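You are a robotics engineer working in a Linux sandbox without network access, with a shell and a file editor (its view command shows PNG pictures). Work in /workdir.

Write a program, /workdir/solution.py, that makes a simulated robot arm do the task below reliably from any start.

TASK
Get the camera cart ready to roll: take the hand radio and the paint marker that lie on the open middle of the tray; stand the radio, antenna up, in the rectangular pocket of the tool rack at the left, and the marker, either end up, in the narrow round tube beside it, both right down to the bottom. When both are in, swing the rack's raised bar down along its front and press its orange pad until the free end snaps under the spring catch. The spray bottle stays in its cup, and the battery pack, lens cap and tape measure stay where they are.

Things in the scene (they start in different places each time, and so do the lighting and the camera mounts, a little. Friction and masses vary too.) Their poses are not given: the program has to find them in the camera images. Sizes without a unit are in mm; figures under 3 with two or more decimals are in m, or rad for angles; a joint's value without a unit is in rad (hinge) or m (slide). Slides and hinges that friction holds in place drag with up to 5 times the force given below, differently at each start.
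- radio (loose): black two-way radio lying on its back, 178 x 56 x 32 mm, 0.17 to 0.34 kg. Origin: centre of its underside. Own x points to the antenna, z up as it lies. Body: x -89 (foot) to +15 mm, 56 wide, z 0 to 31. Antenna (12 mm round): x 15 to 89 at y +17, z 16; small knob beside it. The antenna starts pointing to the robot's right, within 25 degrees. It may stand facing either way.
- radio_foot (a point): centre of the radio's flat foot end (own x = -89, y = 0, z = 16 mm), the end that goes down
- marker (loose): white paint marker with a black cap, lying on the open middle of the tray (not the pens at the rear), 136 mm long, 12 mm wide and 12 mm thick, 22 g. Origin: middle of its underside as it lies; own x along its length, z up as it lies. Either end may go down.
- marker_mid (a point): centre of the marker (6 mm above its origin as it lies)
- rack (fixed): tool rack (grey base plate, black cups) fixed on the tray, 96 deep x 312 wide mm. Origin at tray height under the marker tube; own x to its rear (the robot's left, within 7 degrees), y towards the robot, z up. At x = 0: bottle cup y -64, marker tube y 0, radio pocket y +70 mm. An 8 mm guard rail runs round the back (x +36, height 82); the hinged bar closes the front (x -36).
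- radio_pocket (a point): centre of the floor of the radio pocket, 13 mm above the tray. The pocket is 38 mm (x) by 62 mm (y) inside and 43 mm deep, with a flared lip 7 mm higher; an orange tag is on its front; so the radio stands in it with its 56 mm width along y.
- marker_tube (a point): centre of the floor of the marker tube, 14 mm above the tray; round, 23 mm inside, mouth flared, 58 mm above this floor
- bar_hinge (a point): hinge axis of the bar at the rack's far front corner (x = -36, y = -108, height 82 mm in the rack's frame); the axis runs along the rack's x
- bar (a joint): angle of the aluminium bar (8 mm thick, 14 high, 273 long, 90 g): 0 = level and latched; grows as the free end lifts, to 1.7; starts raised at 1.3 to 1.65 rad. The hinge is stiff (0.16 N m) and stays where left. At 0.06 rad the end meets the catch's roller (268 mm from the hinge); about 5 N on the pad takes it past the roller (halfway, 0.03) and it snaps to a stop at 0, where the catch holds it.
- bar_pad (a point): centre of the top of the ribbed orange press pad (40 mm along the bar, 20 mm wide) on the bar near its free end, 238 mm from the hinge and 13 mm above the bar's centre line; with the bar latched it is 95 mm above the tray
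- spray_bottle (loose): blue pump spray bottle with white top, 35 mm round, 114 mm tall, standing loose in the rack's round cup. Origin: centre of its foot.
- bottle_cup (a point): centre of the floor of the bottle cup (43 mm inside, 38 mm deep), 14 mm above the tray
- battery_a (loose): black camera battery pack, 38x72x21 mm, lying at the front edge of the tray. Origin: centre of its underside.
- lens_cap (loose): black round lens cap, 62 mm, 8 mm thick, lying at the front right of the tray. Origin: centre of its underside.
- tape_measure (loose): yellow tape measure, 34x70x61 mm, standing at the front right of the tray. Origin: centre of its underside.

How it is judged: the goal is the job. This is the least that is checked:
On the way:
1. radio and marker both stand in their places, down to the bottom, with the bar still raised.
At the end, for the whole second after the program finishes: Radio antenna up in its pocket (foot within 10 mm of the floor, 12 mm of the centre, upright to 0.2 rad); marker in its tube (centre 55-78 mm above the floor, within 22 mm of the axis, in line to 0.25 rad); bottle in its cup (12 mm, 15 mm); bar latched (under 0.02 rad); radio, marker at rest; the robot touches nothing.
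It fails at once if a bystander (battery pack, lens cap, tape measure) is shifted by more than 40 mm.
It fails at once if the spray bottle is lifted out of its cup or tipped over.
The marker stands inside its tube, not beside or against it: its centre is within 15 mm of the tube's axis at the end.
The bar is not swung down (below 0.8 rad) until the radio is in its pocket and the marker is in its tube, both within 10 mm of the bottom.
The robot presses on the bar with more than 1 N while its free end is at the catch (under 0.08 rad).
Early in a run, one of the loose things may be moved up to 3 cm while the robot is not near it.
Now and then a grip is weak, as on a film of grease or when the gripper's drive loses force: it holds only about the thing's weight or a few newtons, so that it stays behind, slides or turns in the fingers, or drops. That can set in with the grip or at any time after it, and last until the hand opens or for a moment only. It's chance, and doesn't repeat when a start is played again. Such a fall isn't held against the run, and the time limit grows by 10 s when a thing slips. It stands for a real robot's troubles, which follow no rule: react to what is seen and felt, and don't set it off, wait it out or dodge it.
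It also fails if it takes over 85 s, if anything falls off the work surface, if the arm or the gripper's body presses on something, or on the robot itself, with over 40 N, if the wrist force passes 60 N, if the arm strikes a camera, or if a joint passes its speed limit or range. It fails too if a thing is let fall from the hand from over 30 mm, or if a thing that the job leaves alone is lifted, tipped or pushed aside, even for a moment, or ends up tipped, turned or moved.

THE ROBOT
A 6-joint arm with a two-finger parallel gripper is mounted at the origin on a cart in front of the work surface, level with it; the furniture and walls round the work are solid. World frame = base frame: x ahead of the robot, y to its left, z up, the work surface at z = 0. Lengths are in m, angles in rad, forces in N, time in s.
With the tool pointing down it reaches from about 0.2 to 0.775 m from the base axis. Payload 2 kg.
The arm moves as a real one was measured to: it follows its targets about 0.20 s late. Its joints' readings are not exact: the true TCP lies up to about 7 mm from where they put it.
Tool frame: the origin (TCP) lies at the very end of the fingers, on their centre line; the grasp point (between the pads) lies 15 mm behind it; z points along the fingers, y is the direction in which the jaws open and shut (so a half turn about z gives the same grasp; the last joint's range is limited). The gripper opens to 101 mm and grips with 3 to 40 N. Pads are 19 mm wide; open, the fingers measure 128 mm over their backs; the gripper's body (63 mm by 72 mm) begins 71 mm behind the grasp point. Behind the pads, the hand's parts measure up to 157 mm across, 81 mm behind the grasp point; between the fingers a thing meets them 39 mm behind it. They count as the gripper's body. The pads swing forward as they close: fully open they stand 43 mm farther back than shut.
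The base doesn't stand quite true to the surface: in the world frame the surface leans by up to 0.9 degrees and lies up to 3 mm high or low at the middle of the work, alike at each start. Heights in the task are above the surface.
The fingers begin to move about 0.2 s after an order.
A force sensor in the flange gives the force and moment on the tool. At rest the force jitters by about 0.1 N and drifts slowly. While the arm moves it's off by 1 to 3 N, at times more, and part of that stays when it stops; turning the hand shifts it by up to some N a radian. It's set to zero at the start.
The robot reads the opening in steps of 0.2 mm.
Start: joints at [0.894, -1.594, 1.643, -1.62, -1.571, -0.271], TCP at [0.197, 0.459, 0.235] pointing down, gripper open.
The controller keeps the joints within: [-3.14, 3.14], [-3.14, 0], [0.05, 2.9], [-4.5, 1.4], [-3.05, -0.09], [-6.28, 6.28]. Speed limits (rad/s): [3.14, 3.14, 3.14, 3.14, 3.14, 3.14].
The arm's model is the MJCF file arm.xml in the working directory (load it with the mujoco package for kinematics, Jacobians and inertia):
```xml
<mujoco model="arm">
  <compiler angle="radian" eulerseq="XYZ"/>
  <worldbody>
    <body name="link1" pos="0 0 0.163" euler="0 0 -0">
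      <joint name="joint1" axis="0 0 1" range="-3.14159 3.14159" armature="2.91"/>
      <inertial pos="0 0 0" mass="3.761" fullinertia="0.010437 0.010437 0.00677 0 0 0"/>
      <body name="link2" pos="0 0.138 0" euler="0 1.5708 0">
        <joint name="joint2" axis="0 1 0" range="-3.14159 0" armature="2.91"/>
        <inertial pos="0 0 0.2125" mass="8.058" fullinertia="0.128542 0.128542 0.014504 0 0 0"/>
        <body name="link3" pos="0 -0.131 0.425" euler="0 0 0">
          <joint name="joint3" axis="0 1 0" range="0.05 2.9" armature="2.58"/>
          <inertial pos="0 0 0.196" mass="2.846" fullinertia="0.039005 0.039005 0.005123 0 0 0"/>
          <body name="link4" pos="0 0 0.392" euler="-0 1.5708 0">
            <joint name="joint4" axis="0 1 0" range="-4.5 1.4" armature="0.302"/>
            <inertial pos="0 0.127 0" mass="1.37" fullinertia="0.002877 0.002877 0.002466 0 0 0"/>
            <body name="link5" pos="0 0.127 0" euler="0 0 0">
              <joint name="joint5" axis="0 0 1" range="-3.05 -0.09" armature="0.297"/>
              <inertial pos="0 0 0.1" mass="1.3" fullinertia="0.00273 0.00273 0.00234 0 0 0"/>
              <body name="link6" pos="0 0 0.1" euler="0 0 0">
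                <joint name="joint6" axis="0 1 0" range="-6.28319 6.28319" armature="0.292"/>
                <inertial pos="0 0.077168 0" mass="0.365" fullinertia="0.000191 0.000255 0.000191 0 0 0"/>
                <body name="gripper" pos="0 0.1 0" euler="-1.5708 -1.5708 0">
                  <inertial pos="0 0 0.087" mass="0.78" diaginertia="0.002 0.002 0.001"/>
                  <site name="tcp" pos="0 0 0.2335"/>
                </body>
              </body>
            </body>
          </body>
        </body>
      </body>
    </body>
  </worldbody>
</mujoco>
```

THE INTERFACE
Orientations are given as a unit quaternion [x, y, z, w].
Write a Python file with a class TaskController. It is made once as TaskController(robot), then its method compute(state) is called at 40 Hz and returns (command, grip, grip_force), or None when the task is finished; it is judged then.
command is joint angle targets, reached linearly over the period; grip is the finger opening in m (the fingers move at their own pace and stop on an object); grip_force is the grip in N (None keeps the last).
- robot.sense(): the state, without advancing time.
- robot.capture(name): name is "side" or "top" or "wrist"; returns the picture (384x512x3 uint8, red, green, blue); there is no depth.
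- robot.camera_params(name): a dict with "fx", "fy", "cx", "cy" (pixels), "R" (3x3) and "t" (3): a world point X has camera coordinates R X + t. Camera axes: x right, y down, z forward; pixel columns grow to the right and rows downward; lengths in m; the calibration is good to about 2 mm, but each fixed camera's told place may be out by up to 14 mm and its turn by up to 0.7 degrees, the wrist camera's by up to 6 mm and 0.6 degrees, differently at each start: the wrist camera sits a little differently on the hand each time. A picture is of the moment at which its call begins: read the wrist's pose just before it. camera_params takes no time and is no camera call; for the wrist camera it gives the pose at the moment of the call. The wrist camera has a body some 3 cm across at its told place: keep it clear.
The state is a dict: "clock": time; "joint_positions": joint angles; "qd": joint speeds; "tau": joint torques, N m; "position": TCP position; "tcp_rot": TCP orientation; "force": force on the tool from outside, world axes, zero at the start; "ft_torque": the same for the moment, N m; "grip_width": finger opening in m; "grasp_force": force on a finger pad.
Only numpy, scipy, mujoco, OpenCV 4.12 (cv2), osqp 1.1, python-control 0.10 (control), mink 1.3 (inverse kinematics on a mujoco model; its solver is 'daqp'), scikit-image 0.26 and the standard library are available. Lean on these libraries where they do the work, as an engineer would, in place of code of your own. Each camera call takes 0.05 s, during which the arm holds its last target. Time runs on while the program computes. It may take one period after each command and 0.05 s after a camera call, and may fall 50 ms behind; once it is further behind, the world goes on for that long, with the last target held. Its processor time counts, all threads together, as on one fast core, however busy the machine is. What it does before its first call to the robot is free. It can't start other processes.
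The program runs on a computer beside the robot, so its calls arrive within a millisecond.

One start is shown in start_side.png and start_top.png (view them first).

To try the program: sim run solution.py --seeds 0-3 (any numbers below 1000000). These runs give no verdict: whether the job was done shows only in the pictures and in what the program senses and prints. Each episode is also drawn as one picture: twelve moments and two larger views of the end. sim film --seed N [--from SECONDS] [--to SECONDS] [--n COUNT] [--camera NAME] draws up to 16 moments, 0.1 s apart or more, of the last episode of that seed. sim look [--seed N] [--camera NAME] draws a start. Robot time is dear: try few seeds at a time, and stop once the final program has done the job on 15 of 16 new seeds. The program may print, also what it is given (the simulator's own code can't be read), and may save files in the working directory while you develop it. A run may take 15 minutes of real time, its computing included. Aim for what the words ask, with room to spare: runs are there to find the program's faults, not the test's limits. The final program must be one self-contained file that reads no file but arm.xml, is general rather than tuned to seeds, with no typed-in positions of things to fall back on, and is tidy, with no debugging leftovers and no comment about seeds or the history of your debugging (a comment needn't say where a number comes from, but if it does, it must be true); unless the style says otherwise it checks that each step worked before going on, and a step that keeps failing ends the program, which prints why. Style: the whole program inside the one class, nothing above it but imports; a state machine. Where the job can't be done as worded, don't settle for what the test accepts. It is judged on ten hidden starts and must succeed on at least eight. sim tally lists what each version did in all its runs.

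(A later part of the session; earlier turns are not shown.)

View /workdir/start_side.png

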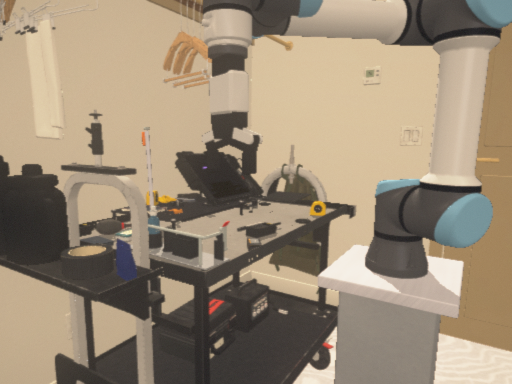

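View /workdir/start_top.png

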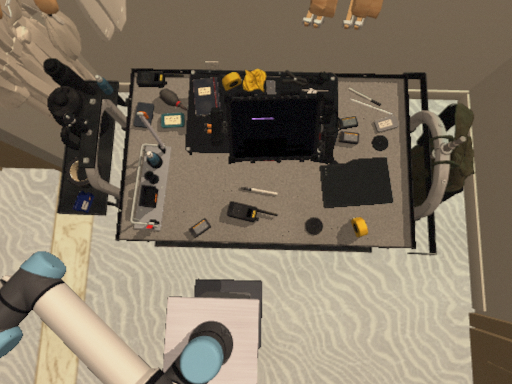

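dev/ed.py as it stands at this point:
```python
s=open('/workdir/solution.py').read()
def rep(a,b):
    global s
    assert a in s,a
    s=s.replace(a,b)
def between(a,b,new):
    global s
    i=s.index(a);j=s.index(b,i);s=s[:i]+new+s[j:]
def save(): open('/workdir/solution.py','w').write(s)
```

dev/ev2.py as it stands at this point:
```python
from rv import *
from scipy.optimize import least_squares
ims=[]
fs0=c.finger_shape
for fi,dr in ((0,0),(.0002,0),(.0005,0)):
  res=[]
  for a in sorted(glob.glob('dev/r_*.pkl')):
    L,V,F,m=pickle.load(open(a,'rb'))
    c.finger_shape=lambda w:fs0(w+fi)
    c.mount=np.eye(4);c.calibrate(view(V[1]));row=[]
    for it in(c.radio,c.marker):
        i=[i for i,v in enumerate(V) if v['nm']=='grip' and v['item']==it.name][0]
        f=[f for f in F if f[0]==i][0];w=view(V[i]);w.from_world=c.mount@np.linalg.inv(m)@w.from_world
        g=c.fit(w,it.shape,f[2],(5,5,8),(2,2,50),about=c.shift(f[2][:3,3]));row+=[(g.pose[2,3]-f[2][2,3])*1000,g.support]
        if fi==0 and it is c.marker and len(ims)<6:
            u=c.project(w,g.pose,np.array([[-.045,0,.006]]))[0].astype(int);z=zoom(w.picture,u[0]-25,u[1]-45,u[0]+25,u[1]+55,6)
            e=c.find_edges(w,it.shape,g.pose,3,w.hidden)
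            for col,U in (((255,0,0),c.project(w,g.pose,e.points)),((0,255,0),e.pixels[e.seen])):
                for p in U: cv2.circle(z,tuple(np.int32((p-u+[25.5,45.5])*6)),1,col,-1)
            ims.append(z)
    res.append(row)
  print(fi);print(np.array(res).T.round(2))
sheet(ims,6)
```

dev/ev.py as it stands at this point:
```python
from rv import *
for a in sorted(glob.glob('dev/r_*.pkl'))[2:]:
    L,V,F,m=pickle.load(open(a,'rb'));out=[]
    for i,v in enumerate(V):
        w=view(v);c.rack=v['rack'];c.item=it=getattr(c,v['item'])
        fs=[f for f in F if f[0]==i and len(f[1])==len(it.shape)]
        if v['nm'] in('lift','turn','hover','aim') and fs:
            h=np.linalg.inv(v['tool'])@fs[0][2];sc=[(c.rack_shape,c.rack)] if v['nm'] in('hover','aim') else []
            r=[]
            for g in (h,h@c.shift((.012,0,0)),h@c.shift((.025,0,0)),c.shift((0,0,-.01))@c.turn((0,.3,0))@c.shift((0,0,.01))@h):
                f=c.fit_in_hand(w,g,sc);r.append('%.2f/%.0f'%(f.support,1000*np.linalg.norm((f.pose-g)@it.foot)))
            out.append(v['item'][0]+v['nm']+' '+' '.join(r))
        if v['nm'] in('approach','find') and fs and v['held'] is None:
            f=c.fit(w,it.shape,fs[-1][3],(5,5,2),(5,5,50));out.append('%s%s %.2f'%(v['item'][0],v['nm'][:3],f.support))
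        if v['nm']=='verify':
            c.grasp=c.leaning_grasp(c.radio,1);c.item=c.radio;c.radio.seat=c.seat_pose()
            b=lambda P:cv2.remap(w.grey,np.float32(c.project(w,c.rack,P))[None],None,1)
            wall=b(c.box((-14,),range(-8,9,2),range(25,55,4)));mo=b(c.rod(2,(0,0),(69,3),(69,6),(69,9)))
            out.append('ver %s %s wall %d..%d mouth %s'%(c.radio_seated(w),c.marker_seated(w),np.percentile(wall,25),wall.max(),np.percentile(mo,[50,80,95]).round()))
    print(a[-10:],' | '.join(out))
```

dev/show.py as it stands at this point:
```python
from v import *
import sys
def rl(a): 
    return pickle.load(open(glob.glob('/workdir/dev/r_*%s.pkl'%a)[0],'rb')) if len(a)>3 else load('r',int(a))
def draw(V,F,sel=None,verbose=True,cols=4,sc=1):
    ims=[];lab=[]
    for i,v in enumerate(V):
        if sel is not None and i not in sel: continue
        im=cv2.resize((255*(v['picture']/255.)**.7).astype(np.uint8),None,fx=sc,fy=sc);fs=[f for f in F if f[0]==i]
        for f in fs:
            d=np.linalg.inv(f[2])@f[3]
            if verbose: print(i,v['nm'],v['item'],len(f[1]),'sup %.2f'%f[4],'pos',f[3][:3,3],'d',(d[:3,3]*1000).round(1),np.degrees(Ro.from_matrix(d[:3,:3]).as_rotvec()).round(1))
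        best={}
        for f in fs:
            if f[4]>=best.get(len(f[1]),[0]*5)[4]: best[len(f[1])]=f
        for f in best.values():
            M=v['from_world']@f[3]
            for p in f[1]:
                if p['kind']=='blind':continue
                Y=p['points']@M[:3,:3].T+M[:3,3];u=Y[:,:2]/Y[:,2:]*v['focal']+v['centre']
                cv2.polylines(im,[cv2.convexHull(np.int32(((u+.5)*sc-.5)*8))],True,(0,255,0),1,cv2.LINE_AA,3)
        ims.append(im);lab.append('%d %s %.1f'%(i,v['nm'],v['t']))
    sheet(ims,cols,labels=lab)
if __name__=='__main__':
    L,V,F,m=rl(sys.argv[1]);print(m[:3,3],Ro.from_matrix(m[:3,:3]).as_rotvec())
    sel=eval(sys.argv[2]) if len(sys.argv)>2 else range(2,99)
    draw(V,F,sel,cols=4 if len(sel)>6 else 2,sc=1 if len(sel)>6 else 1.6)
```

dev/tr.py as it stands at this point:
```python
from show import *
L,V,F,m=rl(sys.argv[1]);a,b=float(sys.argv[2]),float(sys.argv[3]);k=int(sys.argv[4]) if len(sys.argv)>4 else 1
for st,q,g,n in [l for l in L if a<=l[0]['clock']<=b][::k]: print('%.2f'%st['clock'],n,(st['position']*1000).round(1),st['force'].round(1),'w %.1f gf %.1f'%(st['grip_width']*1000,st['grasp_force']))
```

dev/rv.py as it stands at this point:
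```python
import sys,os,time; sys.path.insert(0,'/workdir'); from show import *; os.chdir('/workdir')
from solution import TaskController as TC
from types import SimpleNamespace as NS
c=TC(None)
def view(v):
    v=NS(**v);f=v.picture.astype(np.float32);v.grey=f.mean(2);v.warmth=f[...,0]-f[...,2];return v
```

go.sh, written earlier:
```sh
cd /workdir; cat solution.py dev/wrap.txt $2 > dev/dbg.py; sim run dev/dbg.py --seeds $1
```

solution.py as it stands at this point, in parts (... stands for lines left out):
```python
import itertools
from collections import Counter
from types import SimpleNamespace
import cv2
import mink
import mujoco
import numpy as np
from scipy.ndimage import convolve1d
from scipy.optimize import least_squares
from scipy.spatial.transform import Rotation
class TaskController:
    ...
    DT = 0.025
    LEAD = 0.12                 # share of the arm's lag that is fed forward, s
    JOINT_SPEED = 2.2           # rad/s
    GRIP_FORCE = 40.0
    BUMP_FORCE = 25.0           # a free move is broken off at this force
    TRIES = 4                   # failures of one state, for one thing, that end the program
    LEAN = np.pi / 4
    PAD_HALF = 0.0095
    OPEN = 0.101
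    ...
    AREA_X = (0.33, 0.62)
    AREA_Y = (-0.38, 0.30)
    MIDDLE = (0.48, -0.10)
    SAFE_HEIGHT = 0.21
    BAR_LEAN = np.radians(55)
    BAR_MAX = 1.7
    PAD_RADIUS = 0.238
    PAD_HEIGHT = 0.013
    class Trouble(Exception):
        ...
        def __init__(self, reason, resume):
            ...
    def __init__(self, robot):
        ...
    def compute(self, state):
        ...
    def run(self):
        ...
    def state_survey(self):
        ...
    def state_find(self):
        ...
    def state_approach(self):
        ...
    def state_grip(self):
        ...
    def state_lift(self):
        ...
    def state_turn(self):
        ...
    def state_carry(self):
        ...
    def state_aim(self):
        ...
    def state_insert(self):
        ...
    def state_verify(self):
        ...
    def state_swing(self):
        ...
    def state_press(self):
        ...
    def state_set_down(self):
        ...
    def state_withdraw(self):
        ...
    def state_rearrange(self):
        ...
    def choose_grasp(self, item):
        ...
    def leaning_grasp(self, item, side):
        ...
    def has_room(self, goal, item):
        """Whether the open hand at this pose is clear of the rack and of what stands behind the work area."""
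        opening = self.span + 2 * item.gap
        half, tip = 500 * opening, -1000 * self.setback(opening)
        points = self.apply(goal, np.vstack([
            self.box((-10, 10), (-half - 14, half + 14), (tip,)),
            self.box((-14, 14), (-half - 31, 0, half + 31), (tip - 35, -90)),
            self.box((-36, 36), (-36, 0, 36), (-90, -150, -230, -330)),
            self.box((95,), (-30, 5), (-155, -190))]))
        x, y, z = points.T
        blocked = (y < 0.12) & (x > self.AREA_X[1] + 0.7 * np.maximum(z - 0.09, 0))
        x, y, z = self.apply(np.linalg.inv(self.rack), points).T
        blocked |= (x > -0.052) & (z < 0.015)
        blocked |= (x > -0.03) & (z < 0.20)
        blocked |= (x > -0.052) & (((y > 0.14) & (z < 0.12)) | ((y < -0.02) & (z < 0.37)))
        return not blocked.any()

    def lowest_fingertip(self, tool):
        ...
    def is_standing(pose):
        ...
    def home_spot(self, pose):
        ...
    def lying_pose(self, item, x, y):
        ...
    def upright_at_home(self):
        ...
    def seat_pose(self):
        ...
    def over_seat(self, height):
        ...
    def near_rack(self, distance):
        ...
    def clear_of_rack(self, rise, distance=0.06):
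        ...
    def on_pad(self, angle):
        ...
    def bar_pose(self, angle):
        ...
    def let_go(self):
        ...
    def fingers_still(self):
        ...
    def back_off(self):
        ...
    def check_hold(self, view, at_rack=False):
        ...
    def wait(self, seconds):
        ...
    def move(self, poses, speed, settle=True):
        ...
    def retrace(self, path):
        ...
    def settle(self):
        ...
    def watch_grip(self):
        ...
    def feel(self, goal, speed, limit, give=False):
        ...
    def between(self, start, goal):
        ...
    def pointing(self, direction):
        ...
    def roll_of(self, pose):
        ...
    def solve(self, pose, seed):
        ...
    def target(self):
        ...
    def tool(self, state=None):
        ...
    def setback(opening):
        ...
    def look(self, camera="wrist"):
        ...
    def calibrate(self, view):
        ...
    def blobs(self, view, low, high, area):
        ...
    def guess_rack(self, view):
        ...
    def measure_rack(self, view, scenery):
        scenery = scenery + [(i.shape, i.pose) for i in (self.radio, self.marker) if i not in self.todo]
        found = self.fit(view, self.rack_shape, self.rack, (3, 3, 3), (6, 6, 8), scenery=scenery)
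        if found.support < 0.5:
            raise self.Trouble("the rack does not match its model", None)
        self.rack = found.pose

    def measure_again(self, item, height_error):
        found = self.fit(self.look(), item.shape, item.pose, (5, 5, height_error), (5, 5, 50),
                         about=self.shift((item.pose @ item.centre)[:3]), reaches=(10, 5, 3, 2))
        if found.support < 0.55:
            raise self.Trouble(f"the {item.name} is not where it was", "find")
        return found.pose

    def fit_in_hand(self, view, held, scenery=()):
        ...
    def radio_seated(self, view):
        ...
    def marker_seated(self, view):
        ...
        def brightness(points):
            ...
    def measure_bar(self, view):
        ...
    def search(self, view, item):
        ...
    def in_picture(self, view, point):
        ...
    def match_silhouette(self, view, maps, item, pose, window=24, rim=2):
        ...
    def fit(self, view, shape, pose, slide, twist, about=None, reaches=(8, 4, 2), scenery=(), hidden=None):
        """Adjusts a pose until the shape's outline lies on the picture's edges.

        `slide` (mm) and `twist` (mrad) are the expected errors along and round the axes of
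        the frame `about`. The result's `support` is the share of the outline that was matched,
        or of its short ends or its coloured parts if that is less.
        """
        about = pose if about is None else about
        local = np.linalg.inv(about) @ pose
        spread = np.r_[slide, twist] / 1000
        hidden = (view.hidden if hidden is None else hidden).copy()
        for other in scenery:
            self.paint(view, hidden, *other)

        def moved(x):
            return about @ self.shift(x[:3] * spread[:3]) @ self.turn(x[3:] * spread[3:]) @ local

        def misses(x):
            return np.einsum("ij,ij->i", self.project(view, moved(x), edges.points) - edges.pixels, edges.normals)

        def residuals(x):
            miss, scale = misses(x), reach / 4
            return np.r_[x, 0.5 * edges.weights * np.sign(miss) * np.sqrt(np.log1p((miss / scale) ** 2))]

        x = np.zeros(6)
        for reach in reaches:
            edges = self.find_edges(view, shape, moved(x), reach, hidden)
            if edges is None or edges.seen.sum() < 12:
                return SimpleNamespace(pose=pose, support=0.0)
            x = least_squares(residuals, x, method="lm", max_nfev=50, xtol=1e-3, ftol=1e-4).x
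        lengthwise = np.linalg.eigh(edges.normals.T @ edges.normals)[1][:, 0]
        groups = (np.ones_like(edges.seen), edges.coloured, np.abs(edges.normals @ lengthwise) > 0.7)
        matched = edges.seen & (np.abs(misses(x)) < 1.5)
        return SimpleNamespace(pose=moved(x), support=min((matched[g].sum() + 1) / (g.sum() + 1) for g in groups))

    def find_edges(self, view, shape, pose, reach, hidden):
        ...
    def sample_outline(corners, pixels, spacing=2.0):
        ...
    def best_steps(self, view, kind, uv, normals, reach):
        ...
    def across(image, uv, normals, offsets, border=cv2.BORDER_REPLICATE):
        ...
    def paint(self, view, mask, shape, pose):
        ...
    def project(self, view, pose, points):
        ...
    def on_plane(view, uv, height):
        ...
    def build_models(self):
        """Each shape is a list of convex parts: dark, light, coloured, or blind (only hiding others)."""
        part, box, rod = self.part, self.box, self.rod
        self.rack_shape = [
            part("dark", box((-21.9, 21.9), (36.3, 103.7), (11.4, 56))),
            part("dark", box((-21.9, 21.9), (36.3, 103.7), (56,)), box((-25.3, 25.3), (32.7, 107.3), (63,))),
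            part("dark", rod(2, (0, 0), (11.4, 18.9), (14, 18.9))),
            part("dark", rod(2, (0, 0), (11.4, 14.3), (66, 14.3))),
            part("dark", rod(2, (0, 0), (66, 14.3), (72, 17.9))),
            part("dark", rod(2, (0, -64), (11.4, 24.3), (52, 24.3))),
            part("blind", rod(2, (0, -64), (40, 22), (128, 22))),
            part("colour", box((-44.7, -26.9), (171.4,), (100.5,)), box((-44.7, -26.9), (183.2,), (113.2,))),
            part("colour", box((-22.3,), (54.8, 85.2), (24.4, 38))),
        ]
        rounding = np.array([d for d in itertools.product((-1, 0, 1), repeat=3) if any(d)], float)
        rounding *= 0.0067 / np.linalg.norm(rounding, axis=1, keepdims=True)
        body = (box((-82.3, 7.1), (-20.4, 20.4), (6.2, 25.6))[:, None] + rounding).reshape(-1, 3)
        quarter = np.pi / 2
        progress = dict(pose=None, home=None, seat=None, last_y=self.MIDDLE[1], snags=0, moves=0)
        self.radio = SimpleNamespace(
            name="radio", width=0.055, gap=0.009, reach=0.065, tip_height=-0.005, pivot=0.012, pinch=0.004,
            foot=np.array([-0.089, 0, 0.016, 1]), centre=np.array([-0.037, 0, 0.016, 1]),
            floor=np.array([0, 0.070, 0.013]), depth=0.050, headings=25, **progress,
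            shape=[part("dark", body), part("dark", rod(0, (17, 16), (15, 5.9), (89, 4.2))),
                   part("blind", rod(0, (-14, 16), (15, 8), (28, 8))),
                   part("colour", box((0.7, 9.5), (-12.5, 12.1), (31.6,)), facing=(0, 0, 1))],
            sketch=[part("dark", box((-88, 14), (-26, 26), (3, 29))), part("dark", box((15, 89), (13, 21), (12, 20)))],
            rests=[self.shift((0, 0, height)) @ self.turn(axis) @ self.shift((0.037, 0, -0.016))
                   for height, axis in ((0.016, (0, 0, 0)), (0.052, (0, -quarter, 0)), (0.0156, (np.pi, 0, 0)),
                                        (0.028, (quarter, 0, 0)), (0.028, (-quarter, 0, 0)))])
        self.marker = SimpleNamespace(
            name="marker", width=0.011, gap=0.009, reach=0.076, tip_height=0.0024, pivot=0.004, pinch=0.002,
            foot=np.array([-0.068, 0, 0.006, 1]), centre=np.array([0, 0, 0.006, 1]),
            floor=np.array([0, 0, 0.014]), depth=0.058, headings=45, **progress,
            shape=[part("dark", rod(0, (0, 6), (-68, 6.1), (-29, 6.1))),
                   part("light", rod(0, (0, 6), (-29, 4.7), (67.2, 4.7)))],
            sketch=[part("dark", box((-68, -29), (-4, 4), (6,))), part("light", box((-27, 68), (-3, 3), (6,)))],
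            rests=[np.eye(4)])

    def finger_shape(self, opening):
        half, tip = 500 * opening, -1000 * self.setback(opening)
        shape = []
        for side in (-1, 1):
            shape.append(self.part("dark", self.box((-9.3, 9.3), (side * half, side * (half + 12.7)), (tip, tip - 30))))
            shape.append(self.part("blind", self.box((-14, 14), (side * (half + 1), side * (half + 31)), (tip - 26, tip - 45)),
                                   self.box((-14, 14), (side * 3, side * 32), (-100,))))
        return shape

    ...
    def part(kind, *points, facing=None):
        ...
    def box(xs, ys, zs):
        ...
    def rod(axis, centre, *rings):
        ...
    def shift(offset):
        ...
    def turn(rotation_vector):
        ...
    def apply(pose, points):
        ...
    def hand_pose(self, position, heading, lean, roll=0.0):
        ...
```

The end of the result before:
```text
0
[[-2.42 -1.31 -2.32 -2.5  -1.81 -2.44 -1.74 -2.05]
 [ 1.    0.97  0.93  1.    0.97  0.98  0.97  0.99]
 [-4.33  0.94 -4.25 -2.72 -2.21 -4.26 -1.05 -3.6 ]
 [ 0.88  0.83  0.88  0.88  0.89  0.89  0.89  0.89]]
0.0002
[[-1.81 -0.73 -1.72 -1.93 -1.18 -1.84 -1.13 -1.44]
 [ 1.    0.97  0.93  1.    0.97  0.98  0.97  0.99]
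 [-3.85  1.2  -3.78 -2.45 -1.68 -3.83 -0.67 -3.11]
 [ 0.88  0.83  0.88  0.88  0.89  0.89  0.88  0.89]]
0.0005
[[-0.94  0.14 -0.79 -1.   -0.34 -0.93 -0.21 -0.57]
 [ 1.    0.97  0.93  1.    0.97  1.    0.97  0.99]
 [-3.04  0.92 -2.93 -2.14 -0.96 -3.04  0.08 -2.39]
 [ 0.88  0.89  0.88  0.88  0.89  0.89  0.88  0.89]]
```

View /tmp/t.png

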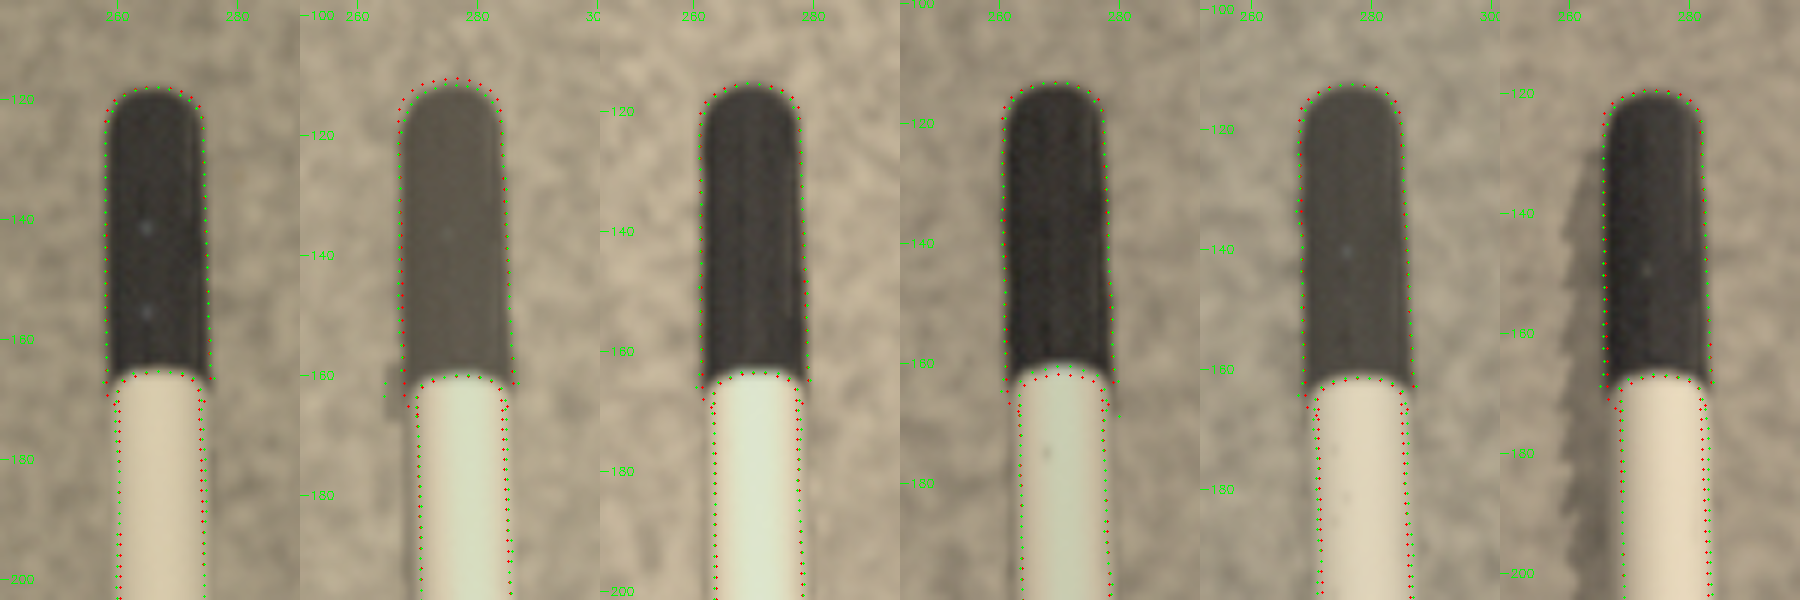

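```bash
cd /workdir/dev; python - <<'E'
from ed import *
rep("half, tip = 500 * opening, -1000 * self.setback(opening)\n        shape","half, tip = 500 * opening + 0.25, -1000 * self.setback(opening)\n        shape")
rep("(-68, 6.1), (-29, 6.1)","(-68, 4.9), (-66, 6.1), (-29.3, 6.1)")
rep("(-29, 4.7), (67.2, 4.7)","(-29.3, 5.2), (67.2, 5.0)")
rep("(np.abs(misses(x)) < 1.5)","(np.abs(misses(x)) < 2.0)")
rep("found.support < 0.55","found.support < 0.5")
save()
E
python ev2.py | head -5; sed -i 's/r_\*.pkl.))\[2:\]/r_*.pkl'"'"'))/' ev.py; python ev.py
cat > inj.txt <<'E'
_B3=TaskController
class TaskController(_B3):
    """dev only: PLAN = [(item, state, seconds into it, 'open'|'weak', duration)]"""
    def compute(s,st):
        r=super().compute(st)
        if r is None: return r
        if not hasattr(s,'plan'): s.plan=list(PLAN); s.t0=0; s.last=None; s.act=None
        if s.nm!=s.last: s.last=s.nm; s.t0=st['clock']
        if s.plan and s.plan[0][:2]==(s.item.name,s.nm) and st['clock']-s.t0>=s.plan[0][2]:
            p=s.plan.pop(0); s.act=(p[3],st['clock']+p[4]); print('inject',p,round(st['clock'],1))
        if s.act and st['clock']<s.act[1]:
            return (r[0],s.span+.004,3.) if s.act[0]=='open' else (r[0],r[1],3.)
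        return r
E
inj(){ (cat inj.txt; echo "PLAN=$2") > inj_.txt; sh go.sh $1 dev/inj_.txt; }; declare -f inj > fn.sh; mv r_*.pkl old/
inj 7 "[('radio','turn',1.0,'open',.25),('marker','carry',.5,'open',.25)]"; inj 8 "[('radio','carry',.6,'open',.25),('marker','turn',1.4,'weak',3)]"
```

```text
0
[[-1.03  0.05 -0.9  -1.11 -0.43 -1.02 -0.32 -0.66]
 [ 1.    0.99  0.95  1.    1.    1.    1.    1.  ]
 [ 0.75  3.57  0.87  0.58  3.13  1.18  3.67  1.43]
 [ 0.93  0.94  0.88  0.88  0.94  0.88  0.88  0.93]]
913267.pkl rfin 1.00 | rapp 1.00 | rlift 1.00/0 0.02/2 0.54/3 0.25/16 | rturn 0.98/1 0.02/2 0.02/1 0.36/10 | raim 0.88/2 0.65/4 0.56/2 0.21/3 | ver True False wall 23..27 mouth [27. 30. 35.] | mfin 0.99 | mapp 0.94 | mlift 0.88/3 0.13/3 0.07/2 0.12/2 | mturn 0.61/2 0.06/1 0.07/2 0.12/3 | maim 0.89/1 0.06/4 0.12/3 0.30/0 | ver True True wall 20..23 mouth [180. 191. 195.]
122528.pkl rfin 0.99 | rapp 0.97 | rlift 1.00/1 0.02/2 0.53/2 0.36/11 | rturn 0.98/1 0.02/2 0.05/2 0.38/11 | raim 0.87/2 0.27/3 0.16/2 0.14/11 | ver True False wall 37..44 mouth [33. 36. 39.] | mfin 0.92 | mapp 0.92 | mlift 0.93/2 0.07/2 0.12/2 0.11/3 | mturn 0.69/2 0.12/2 0.06/2 0.11/3 | maim 0.89/1 0.07/3 0.06/3 0.27/1 | ver True True wall 45..51 mouth [160. 170. 176.]
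124112.pkl rfin 0.99 | rapp 0.97 | rlift 1.00/0 0.02/2 0.55/3 0.19/16 | rturn 1.00/0 0.02/2 0.55/3 0.19/16 | raim 0.88/2 0.66/4 0.02/1 0.10/10 | ver True False wall 19..26 mouth [22. 28. 32.] | mfin 0.97 | mapp 0.94 | mlift 0.94/2 0.06/3 0.12/3 0.06/5 | mturn 0.68/2 0.12/2 0.12/1 0.11/2 | maim 0.79/1 0.07/1 0.06/2 0.11/1 | ver True True wall 24..25 mouth [187. 199. 202.]
227678.pkl rfin 1.00 | rapp 1.00 | rapp 1.00 | rlift 0.99/1 0.02/2 0.17/2 0.21/16 | rfin 1.00 | rapp 1.00 | rlift 0.93/1 0.02/2 0.02/2 0.22/15 | rturn 0.88/1 0.02/2 0.05/2 0.21/15 | raim 0.88/2 0.03/1 0.02/1 0.15/2 | ver True False wall 14..34 mouth [19. 25. 29.] | mfin 0.92 | mapp 0.99 | mfin 0.94 | mapp 0.99 | mfin 0.95 | mapp 0.99 | mfin 0.95 | mapp 0.99
466969.pkl rfin 1.00 | rapp 1.00 | rlift 1.00/0 0.02/2 0.56/3 0.24/15 | rturn 0.95/0 0.02/2 0.36/3 0.12/8 | raim 0.81/2 0.03/1 0.51/3 0.18/1 | ver True False wall 31..39 mouth [30. 34. 39.] | mfin 0.94 | mapp 0.86 | mlift 0.94/2 0.07/2 0.12/3 0.11/4 | mturn 0.63/3 0.13/1 0.12/2 0.17/5 | maim 0.79/1 0.06/1 0.06/3 0.27/1 | ver True True wall 37..40 mouth [159. 167. 169.]
470184.pkl rfin 0.99 | rapp 1.00 | rlift 1.00/0 0.02/2 0.56/3 0.33/11 | rturn 0.98/1 0.02/1 0.59/3 0.32/10 | raim 0.83/2 0.29/3 0.02/1 0.40/3 | ver True False wall 26..36 mouth [28. 30. 34.] | mfin 1.00 | mapp 0.92 | mlift 0.94/2 0.19/2 0.25/2 0.06/3 | mturn 0.62/2 0.06/2 0.12/2 0.12/4 | maim 0.81/0 0.06/0 0.12/2 0.30/2 | ver True True wall 27..29 mouth [198. 212. 214.]
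491850.pkl rfin 0.95 | rapp 1.00 | rapp 1.00 | rlift 1.00/1 0.02/2 0.55/2 0.22/16 | rturn 1.00/0 0.28/3 0.40/3 0.14/15 | raim 0.93/2 0.30/3 0.10/1 0.18/11 | ver True False wall 38..43 mouth [40. 44. 49.] | mfin 0.97 | mapp 0.88 | mlift 0.89/2 0.12/2 0.12/2 0.16/2 | mturn 0.63/3 0.06/2 0.06/1 0.11/3 | maim 0.80/1 0.06/1 0.12/4 0.18/1 | ver True True wall 38..42 mouth [156. 184. 189.]
538490.pkl rfin 1.00 | rapp 1.00 | rlift 1.00/1 0.02/2 0.30/2 0.22/16 | rturn 0.95/1 0.02/2 0.02/2 0.38/11 | raim 0.80/2 0.03/1 0.02/1 0.12/8 | ver True False wall 13..16 mouth [17. 22. 27.] | mfin 0.99 | mapp 0.99 | mapp 0.79 | mlift 0.93/3 0.19/2 0.06/2 0.17/4 | mturn 0.62/2 0.12/2 0.19/1 0.17/3 | maim 0.77/1 0.06/1 0.06/3 0.25/2 | ver True True wall 16..18 mouth [156. 165. 167.]
seed 7: ran (67.47 s, 0.22 s of it while the program computed)
  peaks (forces smoothed over 0.04 s; joint_speed as a share of its limit): {'wrist_N': 30.33, 'joint_speed': 0.7}
  printed:
    inject ('radio', 'turn', 1.0, 'open', 0.25) 9.4
    9.5 s, turn: the grip on the radio has gone weak
    inject ('marker', 'carry', 0.5, 'open', 0.25) 38.5
    38.5 s, carry: the grip on the marker has gone weak
    40.8 s, set_down: the marker has slipped out of the fingers
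    Done: radio and marker are in the rack and the bar is latched.
    survey 0.0, find 2.0, approach 3.3, grip 4.3, lift 7.8, turn 8.4, set_down 9.5, approach 14.3, grip 14.6, lift 18.4, turn 19.1, carry 21.2, aim 23.4, insert 23.6, verify 26.9, find 27.8, approach 30.4, grip 31.6, lift 35.1, turn 35.7, carry 38.0, set_down 38.5, withdraw 40.8, find 42.1, approach 43.0, grip 44.4, lift 47.9, turn 48.6, carry 50.5, aim 52.9, insert 53.1, verify 56.6, swing 57.2, press 62.6
    /workdir/dev/r_1799221136373.pkl
seed 7 drawn, picture: /workdir/pics/film_29_7.png
1 run
seed 8: ran (70.61 s, 0.58 s of it while the program computed)
  peaks (forces smoothed over 0.04 s; joint_speed as a share of its limit): {'wrist_N': 13.59, 'joint_speed': 0.7}
  printed:
    inject ('radio', 'carry', 0.6, 'open', 0.25) 11.6
    11.6 s, carry: the grip on the radio has gone weak
    12.1 s, set_down: the radio has slipped out of the fingers
    inject ('marker', 'turn', 1.4, 'weak', 3) 40.6
    40.6 s, turn: the grip on the marker has gone weak
    Done: radio and marker are in the rack and the bar is latched.
    survey 0.0, find 2.0, approach 3.3, grip 4.5, lift 8.2, turn 8.8, carry 10.9, set_down 11.6, withdraw 12.1, find 13.5, approach 15.6, grip 17.4, lift 21.7, turn 22.3, carry 24.6, aim 26.9, insert 27.1, verify 30.5, find 31.4, approach 33.9, grip 35.0, lift 38.5, turn 39.1, set_down 40.6, approach 46.9, grip 47.2, lift 50.7, turn 51.4, carry 53.6, aim 56.1, insert 56.3, verify 59.9, swing 60.4, press 65.7
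    /workdir/dev/r_1799221443947.pkl
seed 8 drawn, picture: /workdir/pics/film_30_8.png
1 run
```

```bash
cd /workdir/dev; python show.py 443947 "[8,9,10,11,12,13,14,15,16,21,22,23]"; cp /tmp/t.png /tmp/s.png; python tr.py 136373 9.3 14.3 6;  python tr.py 136373 38.4 41 6; sim film --seed 7 --from 9 --to 15 --n 12 --camera wrist; sim tally | tail -5
```

View /tmp/s.png

```text
[-0.0022  0.0026  0.0006] [-0.001   0.0004  0.004 ]
8 turn radio 4 sup 1.00 pos [ 0.5168 -0.1424  0.1204] d [-0.1  0.2  0. ] [ 0.1 -0.1  0.1]
9 find radio 4 sup 0.04 pos [ 0.5309 -0.0905  0.0061] d [1.3 2.3 6.1] [-0.  -0.   3.4]
9 find radio 4 sup 0.04 pos [ 0.5309 -0.0905  0.0061] d [ 1.  -0.3  6.1] [-0.  -0.   3.4]
9 find radio 4 sup 0.04 pos [ 0.5311 -0.0905  0.0064] d [ 0.8 -7.1  6.4] [ -0.   -0.  -10.8]
9 find radio 4 sup 0.04 pos [ 0.531  -0.0905  0.0063] d [ 1.2 -7.4  6.3] [ -0.   -0.  -10.8]
9 find radio 4 sup 0.04 pos [ 0.5033 -0.0207  0.0064] d [ 2.7 -0.9  6.4] [ 0.   0.  -3.3]
9 find radio 4 sup 0.04 pos [ 0.5033 -0.0207  0.0064] d [0.8 0.1 6.4] [ 0.   0.  -3.3]
9 find radio 4 sup 0.04 pos [ 0.5072 -0.0316  0.0078] d [2.2 0.9 7.8] [ 0.  -0.  -3.5]
9 find radio 4 sup 0.04 pos [ 0.5033 -0.0207  0.0064] d [-0.4  9.5  6.4] [ 0.  0. 11.]
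9 find radio 4 sup 0.18 pos [ 0.5192 -0.0616  0.0896] d [ 0.6 10.6  5.4] [ 1.5 -0.  -0. ]
9 find radio 4 sup 0.04 pos [ 0.5058 -0.0662  0.0889] d [-0.1  1.5  4.4] [16.8 -0.  -0. ]
9 find radio 4 sup 0.12 pos [ 0.4981 -0.0691  0.0891] d [ 0.1 -0.9 -0.3] [-3.  0. -0.]
9 find radio 4 sup 0.16 pos [ 0.4951 -0.0639  0.0891] d [ 0.1 -6.1  3. ] [-1. -0. -0.]
9 find radio 4 sup 0.43 pos [ 0.4917 -0.0653  0.0866] d [-2.4 -1.   5.1] [-13.2   0.2  -0. ]
9 find radio 4 sup 0.43 pos [ 0.4918 -0.0651  0.086 ] d [-3.  -7.8  1.6] [ 0.9  0.3 -0. ]
9 find radio 4 sup 0.04 pos [ 0.5304 -0.0751  0.0856] d [-3.4  5.7 -4.5] [-6.3 -0.3  0. ]
9 find radio 4 sup 0.04 pos [ 0.5306 -0.0753  0.0852] d [-3.8 -1.6 -3.7] [-20.4  -0.3   0. ]
9 find radio 4 sup 1.00 pos [ 0.5307 -0.0905  0.0377] d [ 0.4  0.3 -6.1] [-0.   0.  -3.2]
10 approach radio 4 sup 0.73 pos [ 0.5323 -0.0945  0.0407] d [ 4.4 -0.1 -3. ] [ 0.1 -0.  -0.6]
11 grip radio 4 sup 0.67 pos [ 0.5313 -0.0898  0.0346] d [-4.8 -0.8  0.1] [0.  0.2 0.2]
12 grip radio 4 sup 1.00 pos [ 0.5327 -0.0939  0.0396] d [ 4.4  0.2 -5. ] [ 0.2 -0.9 -0.3]
13 lift radio 4 sup 1.00 pos [ 0.5327 -0.0941  0.0651] d [ 0.1  0.  -0.5] [ 0.2  0.4 -0.1]
14 turn radio 4 sup 1.00 pos [ 0.5196 -0.1805  0.126 ] d [-0.3 -0.  -0.6] [ 0.2  0.5 -0.1]
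15 aim radio 9 sup 0.89 pos [0.5683 0.2409 0.003 ] d [ 1.1 -1.6  0.7] [ 0.  -0.3  0.2]
15 aim radio 4 sup 0.77 pos [0.4948 0.215  0.1712] d [-0.   0.1  0.1] [-0.   0.1  0.1]
16 verify radio 4 sup 0.43 pos [0.5005 0.2205 0.104 ] d [1.1 4.7 1.5] [ 0.5 -0.9  1.6]
21 lift marker 2 sup 0.94 pos [ 0.4383 -0.1631  0.0266] d [0.1 0.1 0.1] [ 0.  -0.2  0.1]
22 approach marker 2 sup 0.94 pos [ 0.4804 -0.1548  0.0002] d [-5.2  0.4 -0.1] [-0.   0.  -0.3]
23 grip marker 2 sup 0.88 pos [ 0.48   -0.1559  0.0019] d [ 1.2 -0.5  0. ] [0.  0.1 0.1]
9.30 turn [ 457.2 -130.2   62.4] [-0.3 -2.7 -3.6] w 53.2 gf 40.8
9.45 turn [ 457.6 -128.4   66.2] [-2.2 -3.4 -3.7] w 53.2 gf 40.9
9.60 set_down [ 457.9 -126.8   69.7] [-1.3 -1.1 -2.9] w 54.9 gf 3.9
9.75 set_down [ 458.2 -126.5   70.2] [-1.1 -3.5 -0.9] w 59.1 gf 1.1
9.90 set_down [ 457.8 -127.7   65.9] [ 0.4 -4.1 -1.8] w 59.1 gf 0.5
10.05 set_down [ 457.4 -129.5   60. ] [-0.3 -2.2 -3.7] w 56.4 gf 40.7
10.20 set_down [ 456.9 -131.4   54.2] [-0.5 -2.4 -3.8] w 56.4 gf 40.7
10.35 set_down [ 456.6 -133.2   48.4] [-1.3 -1.1 -4. ] w 56.4 gf 40.6
10.50 set_down [ 456.2 -134.8   43.2] [-0.1 -2.3 -1.2] w 56.4 gf 40.6
10.65 set_down [ 456.1 -135.4   41.3] [-0.6 -1.  -0.9] w 56.4 gf 40.6
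10.80 set_down [ 456.1 -135.4   41.3] [-0.7 -1.3 -1.2] w 56.4 gf 40.6
10.95 set_down [ 456.1 -135.4   41.4] [-0.1 -1.  -1.2] w 56.4 gf 40.6
11.10 set_down [ 456.2 -135.4   41.4] [-0.2 -0.8 -1.2] w 56.4 gf 40.6
11.25 set_down [ 456.2 -135.4   39.8] [-0.9 -1.2 -1.1] w 56.4 gf 40.6
11.40 set_down [ 456.1 -135.4   37.2] [ 0.1 -1.8 -1.9] w 56.4 gf 40.6
11.55 set_down [ 456.2 -135.4   34.2] [-0.2 -2.3 -1.3] w 56.4 gf 40.6
11.70 set_down [ 456.1 -135.4   31.3] [-0.4 -1.6 -0.9] w 56.4 gf 40.6
11.85 set_down [ 456.2 -135.4   28.4] [-0.6 -1.7 -0. ] w 56.4 gf 40.8
12.00 set_down [ 456.3 -135.4   25.4] [-0.6 -1.8  1.6] w 56.4 gf 40.2
12.15 set_down [ 456.3 -135.4   22.5] [-0.5 -2.1  1.9] w 56.2 gf 39.0
12.30 set_down [ 456.3 -135.5   19.5] [ 0.1 -1.9  1.8] w 56.1 gf 39.4
12.45 set_down [ 456.3 -135.4   16.4] [-1.  -2.1  2.1] w 55.9 gf 39.5
12.60 set_down [ 456.3 -135.4   13.4] [-0.3 -1.7  0.9] w 55.9 gf 39.3
12.75 set_down [ 456.3 -135.4   10.4] [ 0.2 -1.1  1.8] w 55.7 gf 39.3
12.90 set_down [ 456.9 -135.3    9.5] [-3.7 -0.3 25.6] w 55.7 gf 40.2
13.05 set_down [ 456.5 -135.4   10. ] [-0.  -0.6  1.7] w 55.7 gf 39.5
13.20 set_down [ 456.4 -135.4   10.4] [ 0.  -0.8  1. ] w 55.7 gf 39.6
13.35 set_down [ 456.4 -135.4   10.5] [-0.4 -1.1  1.2] w 70.9 gf 0.0
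13.50 set_down [ 456.4 -135.4   10.6] [-0.2 -0.9  1.3] w 71.1 gf 0.0
13.65 set_down [ 456.  -136.3   11.6] [-0.9 -1.2 -0. ] w 71.1 gf 0.0
13.80 set_down [ 452.8 -149.    24.7] [ 0.7 -1.1  0.7] w 71.1 gf 0.0
13.95 set_down [ 447.9 -168.9   45.1] [-1.7 -1.9  0. ] w 71.1 gf 0.0
14.10 set_down [ 445.7 -177.    53.5] [-0.3 -1.5  0.4] w 71.1 gf 0.0
14.25 set_down [ 445.6 -176.6   53.4] [-0.8 -1.7  0.4] w 71.1 gf 0.0
38.40 carry [ 522.5 -140.3  104.3] [-1.5 -3.7 -1.4] w 8.4 gf 34.7
38.55 set_down [ 528.8 -107.7  105.1] [-2.4 -3.8 -2.2] w 11.0 gf 0.2
38.70 set_down [532.7 -84.8 105.7] [-2.2 -3.4 -0.2] w 12.7 gf 0.0
38.85 set_down [531.  -75.8 106.5] [-1.7 -3.1 -0.5] w 15.0 gf 0.0
39.00 set_down [525.7 -69.3 107.8] [-2.1 -3.8 -1.3] w 8.6 gf 32.0
39.15 set_down [520.  -63.8 109.1] [-0.5 -1.3 -0.2] w 8.4 gf 32.5
39.30 set_down [514.3 -58.6 110.4] [-1.9 -2.5 -0.9] w 8.4 gf 32.6
39.45 set_down [508.7 -53.4 111.7] [-0.4 -3.1 -1.1] w 8.4 gf 32.6
39.60 set_down [503.  -48.3 113. ] [-0.6 -4.4 -2.2] w 8.4 gf 32.6
39.75 set_down [497.3 -43.2 114.3] [-0.9 -3.8  0.2] w 8.4 gf 32.6
39.90 set_down [491.7 -38.  115.6] [ 0.1 -2.7 -0.4] w 8.4 gf 32.6
40.05 set_down [486.  -32.9 116.8] [ 1.3 -2.7  1.5] w 8.4 gf 32.6
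40.20 set_down [481.2 -28.6 118. ] [-0.6 -0.   0.9] w 8.4 gf 32.5
40.35 set_down [479.9 -27.4 118.3] [-0.4 -1.7  0.5] w 8.4 gf 32.5
40.50 set_down [479.9 -27.5 118.2] [-0.7 -1.7  0.2] w 8.4 gf 32.5
40.65 set_down [480.  -27.5 118.2] [-0.7 -1.2  0.2] w 8.4 gf 32.5
40.80 withdraw [480.  -27.6 118.2] [-0.3 -1.3  0.1] w 1.5 gf 0.0
40.95 withdraw [480.  -28.6 117.4] [-0.6 -1.2  0.2] w 1.0 gf 0.0
picture: /workdir/dev/pics/part_0_7.png
version 6, dev/dbg.py: 8 runs, on seeds 7-14; peak wrist force 26 N, highest fall 0 mm, largest shift of a thing to be left alone 0 mm
version 7, dev/dbg.py: 8 runs, on seeds 7-14; peak wrist force 16 N, highest fall 0 mm, largest shift of a thing to be left alone 0 mm
version 8, dev/dbg.py: 1 runs, on seeds 7; peak wrist force 30 N, highest fall 79 mm, largest shift of a thing to be left alone 0 mm
version 9, dev/dbg.py: 1 runs, on seeds 8; peak wrist force 14 N, highest fall 24 mm, largest shift of a thing to be left alone 0 mm
The program as it stands hasn't run.
```

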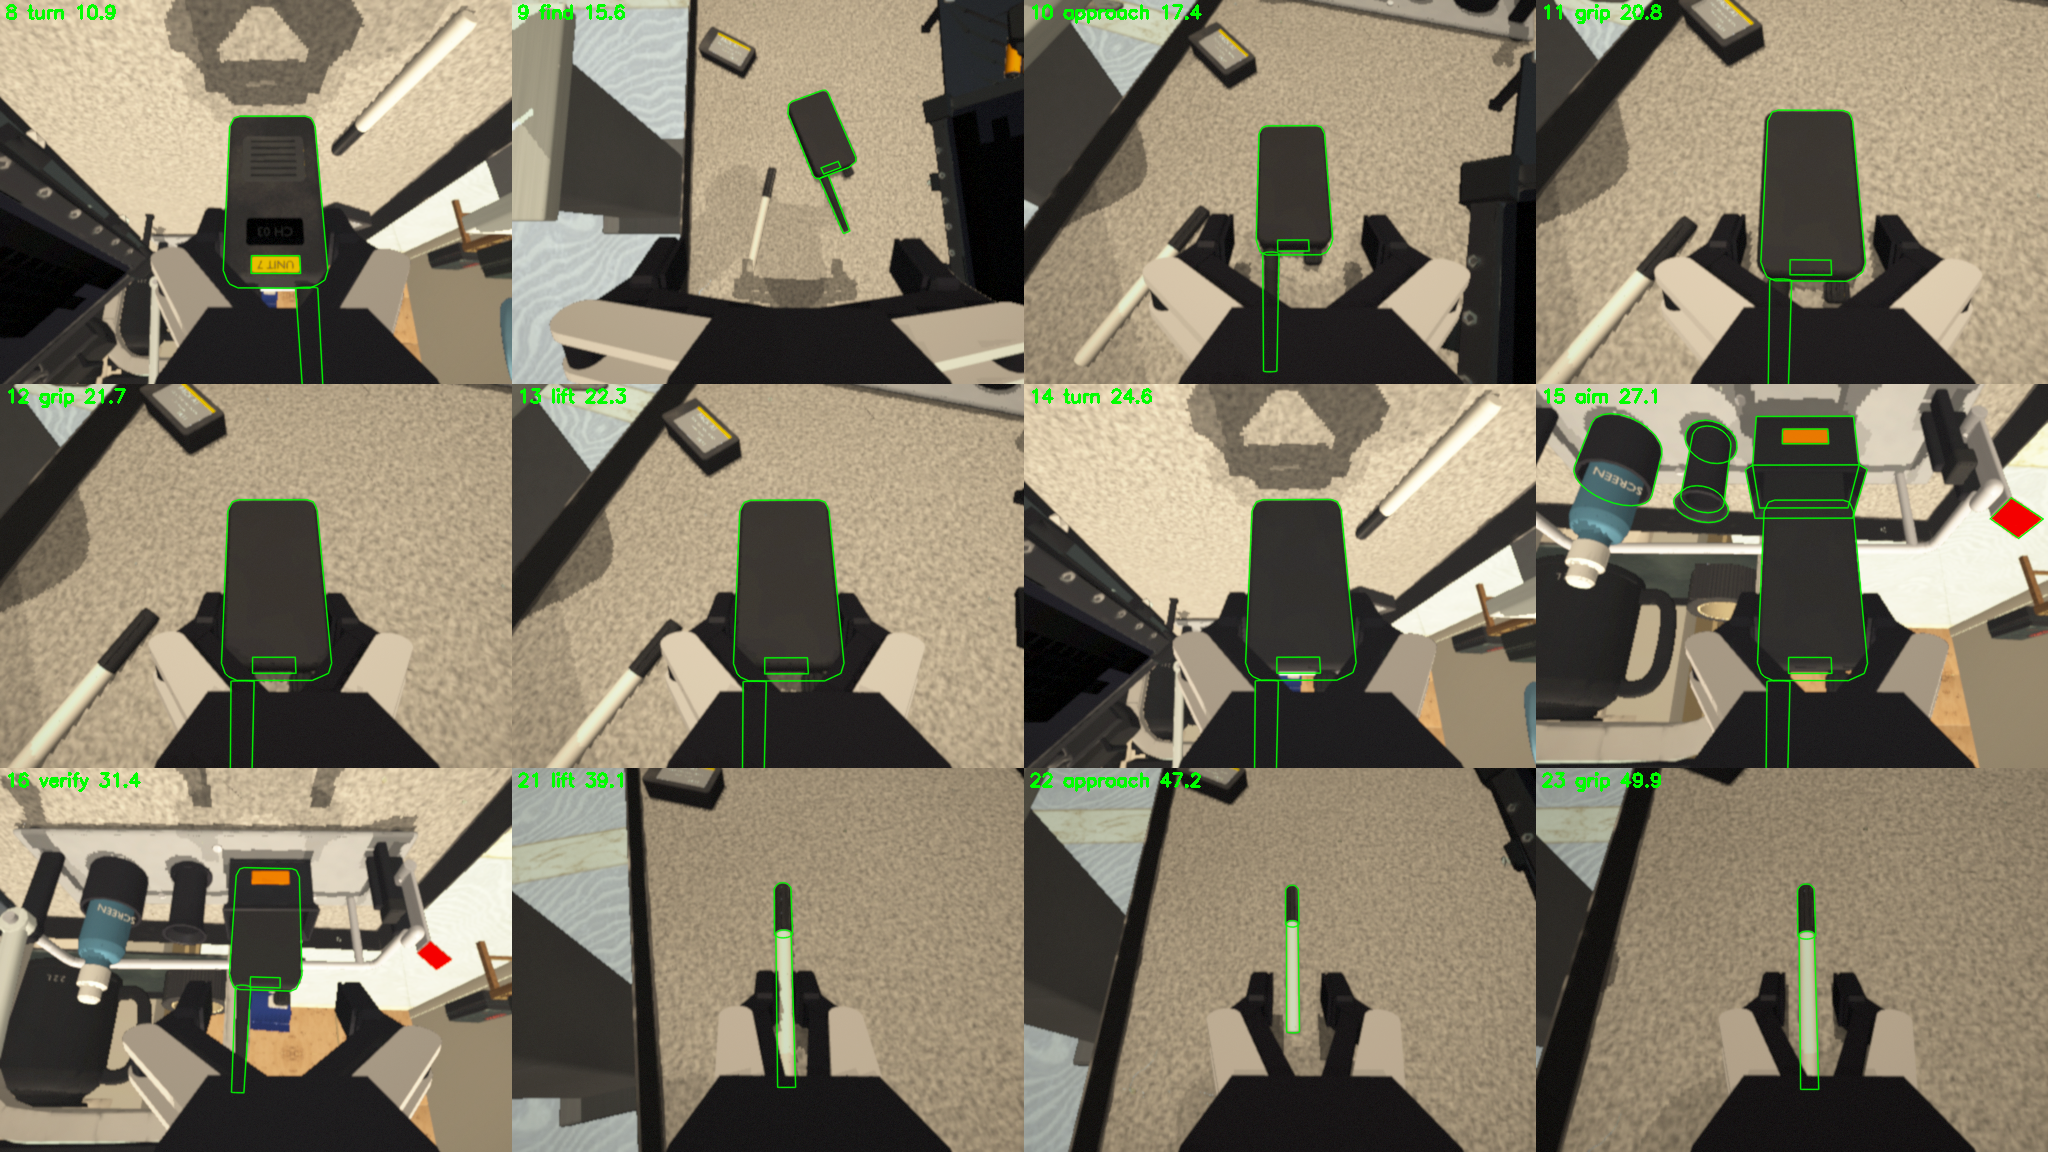

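```bash
cd /workdir/dev; cat > ev3.py <<'E'
from rv import *
import itertools
D=np.array([d for d in itertools.product((-1,0,1),repeat=3) if any(d)],float);D/=np.linalg.norm(D,axis=1)[:,None]
def body(x0,x1,hw,r):
    top=(c.box((-82.3,7.1),(-20.4,20.4),(25.6,))[:,None]+D*.0067).reshape(-1,3)
    bot=(c.box((x0+r,x1-r),(-hw+r,hw-r),(r,))[:,None]+D*r/1000).reshape(-1,3)
    return np.vstack([top,bot])
L,V,F,m=rl('443947')
for p in [(-89,13.8,27.1,6.7),(-89,15,28,6.7),(-89,15,28,4),(-89,15,27.5,3),(-89,15,28,2),(-89,14,27.3,4)]:
    c.radio.shape[0].points=body(*p);o=[]
    for i in (3,4,5,9,10,11):
        f=[f for f in F if f[0]==i][-1];g=c.fit(view(V[i]),c.radio.shape,f[3],(5,5,8),(2,2,50),about=c.shift(f[3][:3,3]))
        e=c.find_edges(view(V[i]),c.radio.shape,g.pose,2,V[i]['hidden']);r=((c.project(view(V[i]),g.pose,e.points)-e.pixels)*e.normals).sum(1)[e.seen]
        o.append('%.1f/%.2f/%.2f'%(g.pose[2,3]*1000,g.support,r.std()))
    print(p,o)
print([f[2][2,3] for f in F if f[0] in(5,11)])
sheet([zoom(V[10]['picture'],200,110,350,300,5,.45),zoom(V[9]['picture'],250,70,400,260,5,.45)],2)
E
python ev3.py
```

View /tmp/t.png

```text
(-89, 13.8, 27.1, 6.7) ['6.4/0.99/0.43', '1.9/0.94/0.45', '2.1/0.95/0.46', '42.9/0.91/0.53', '42.0/0.75/0.64', '41.4/0.98/0.35']
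(-89, 15, 28, 6.7) ['3.7/0.99/0.37', '1.7/0.99/0.41', '2.0/1.00/0.35', '38.6/1.00/0.41', '35.2/0.99/0.39', '35.8/1.00/0.41']
(-89, 15, 28, 4) ['2.4/0.99/0.44', '1.5/0.96/0.41', '1.9/1.00/0.38', '34.4/1.00/0.48', '32.4/0.98/0.49', '33.1/0.93/0.49']
(-89, 15, 27.5, 3) ['3.2/0.98/0.45', '1.5/0.96/0.41', '1.9/1.00/0.41', '34.0/0.97/0.51', '34.8/0.67/0.76', '35.3/0.69/0.48']
(-89, 15, 28, 2) ['1.5/0.98/0.45', '1.4/0.95/0.35', '1.9/1.00/0.44', '31.3/0.95/0.52', '30.5/0.90/0.57', '31.3/0.92/0.41']
(-89, 14, 27.3, 4) ['4.6/0.99/0.42', '1.7/0.99/0.40', '2.1/1.00/0.39', '36.0/1.00/0.45', '37.5/0.65/0.60', '37.5/0.75/0.57']
[np.float64(0.002940882953360019), np.float64(0.03476175560136898)]
```

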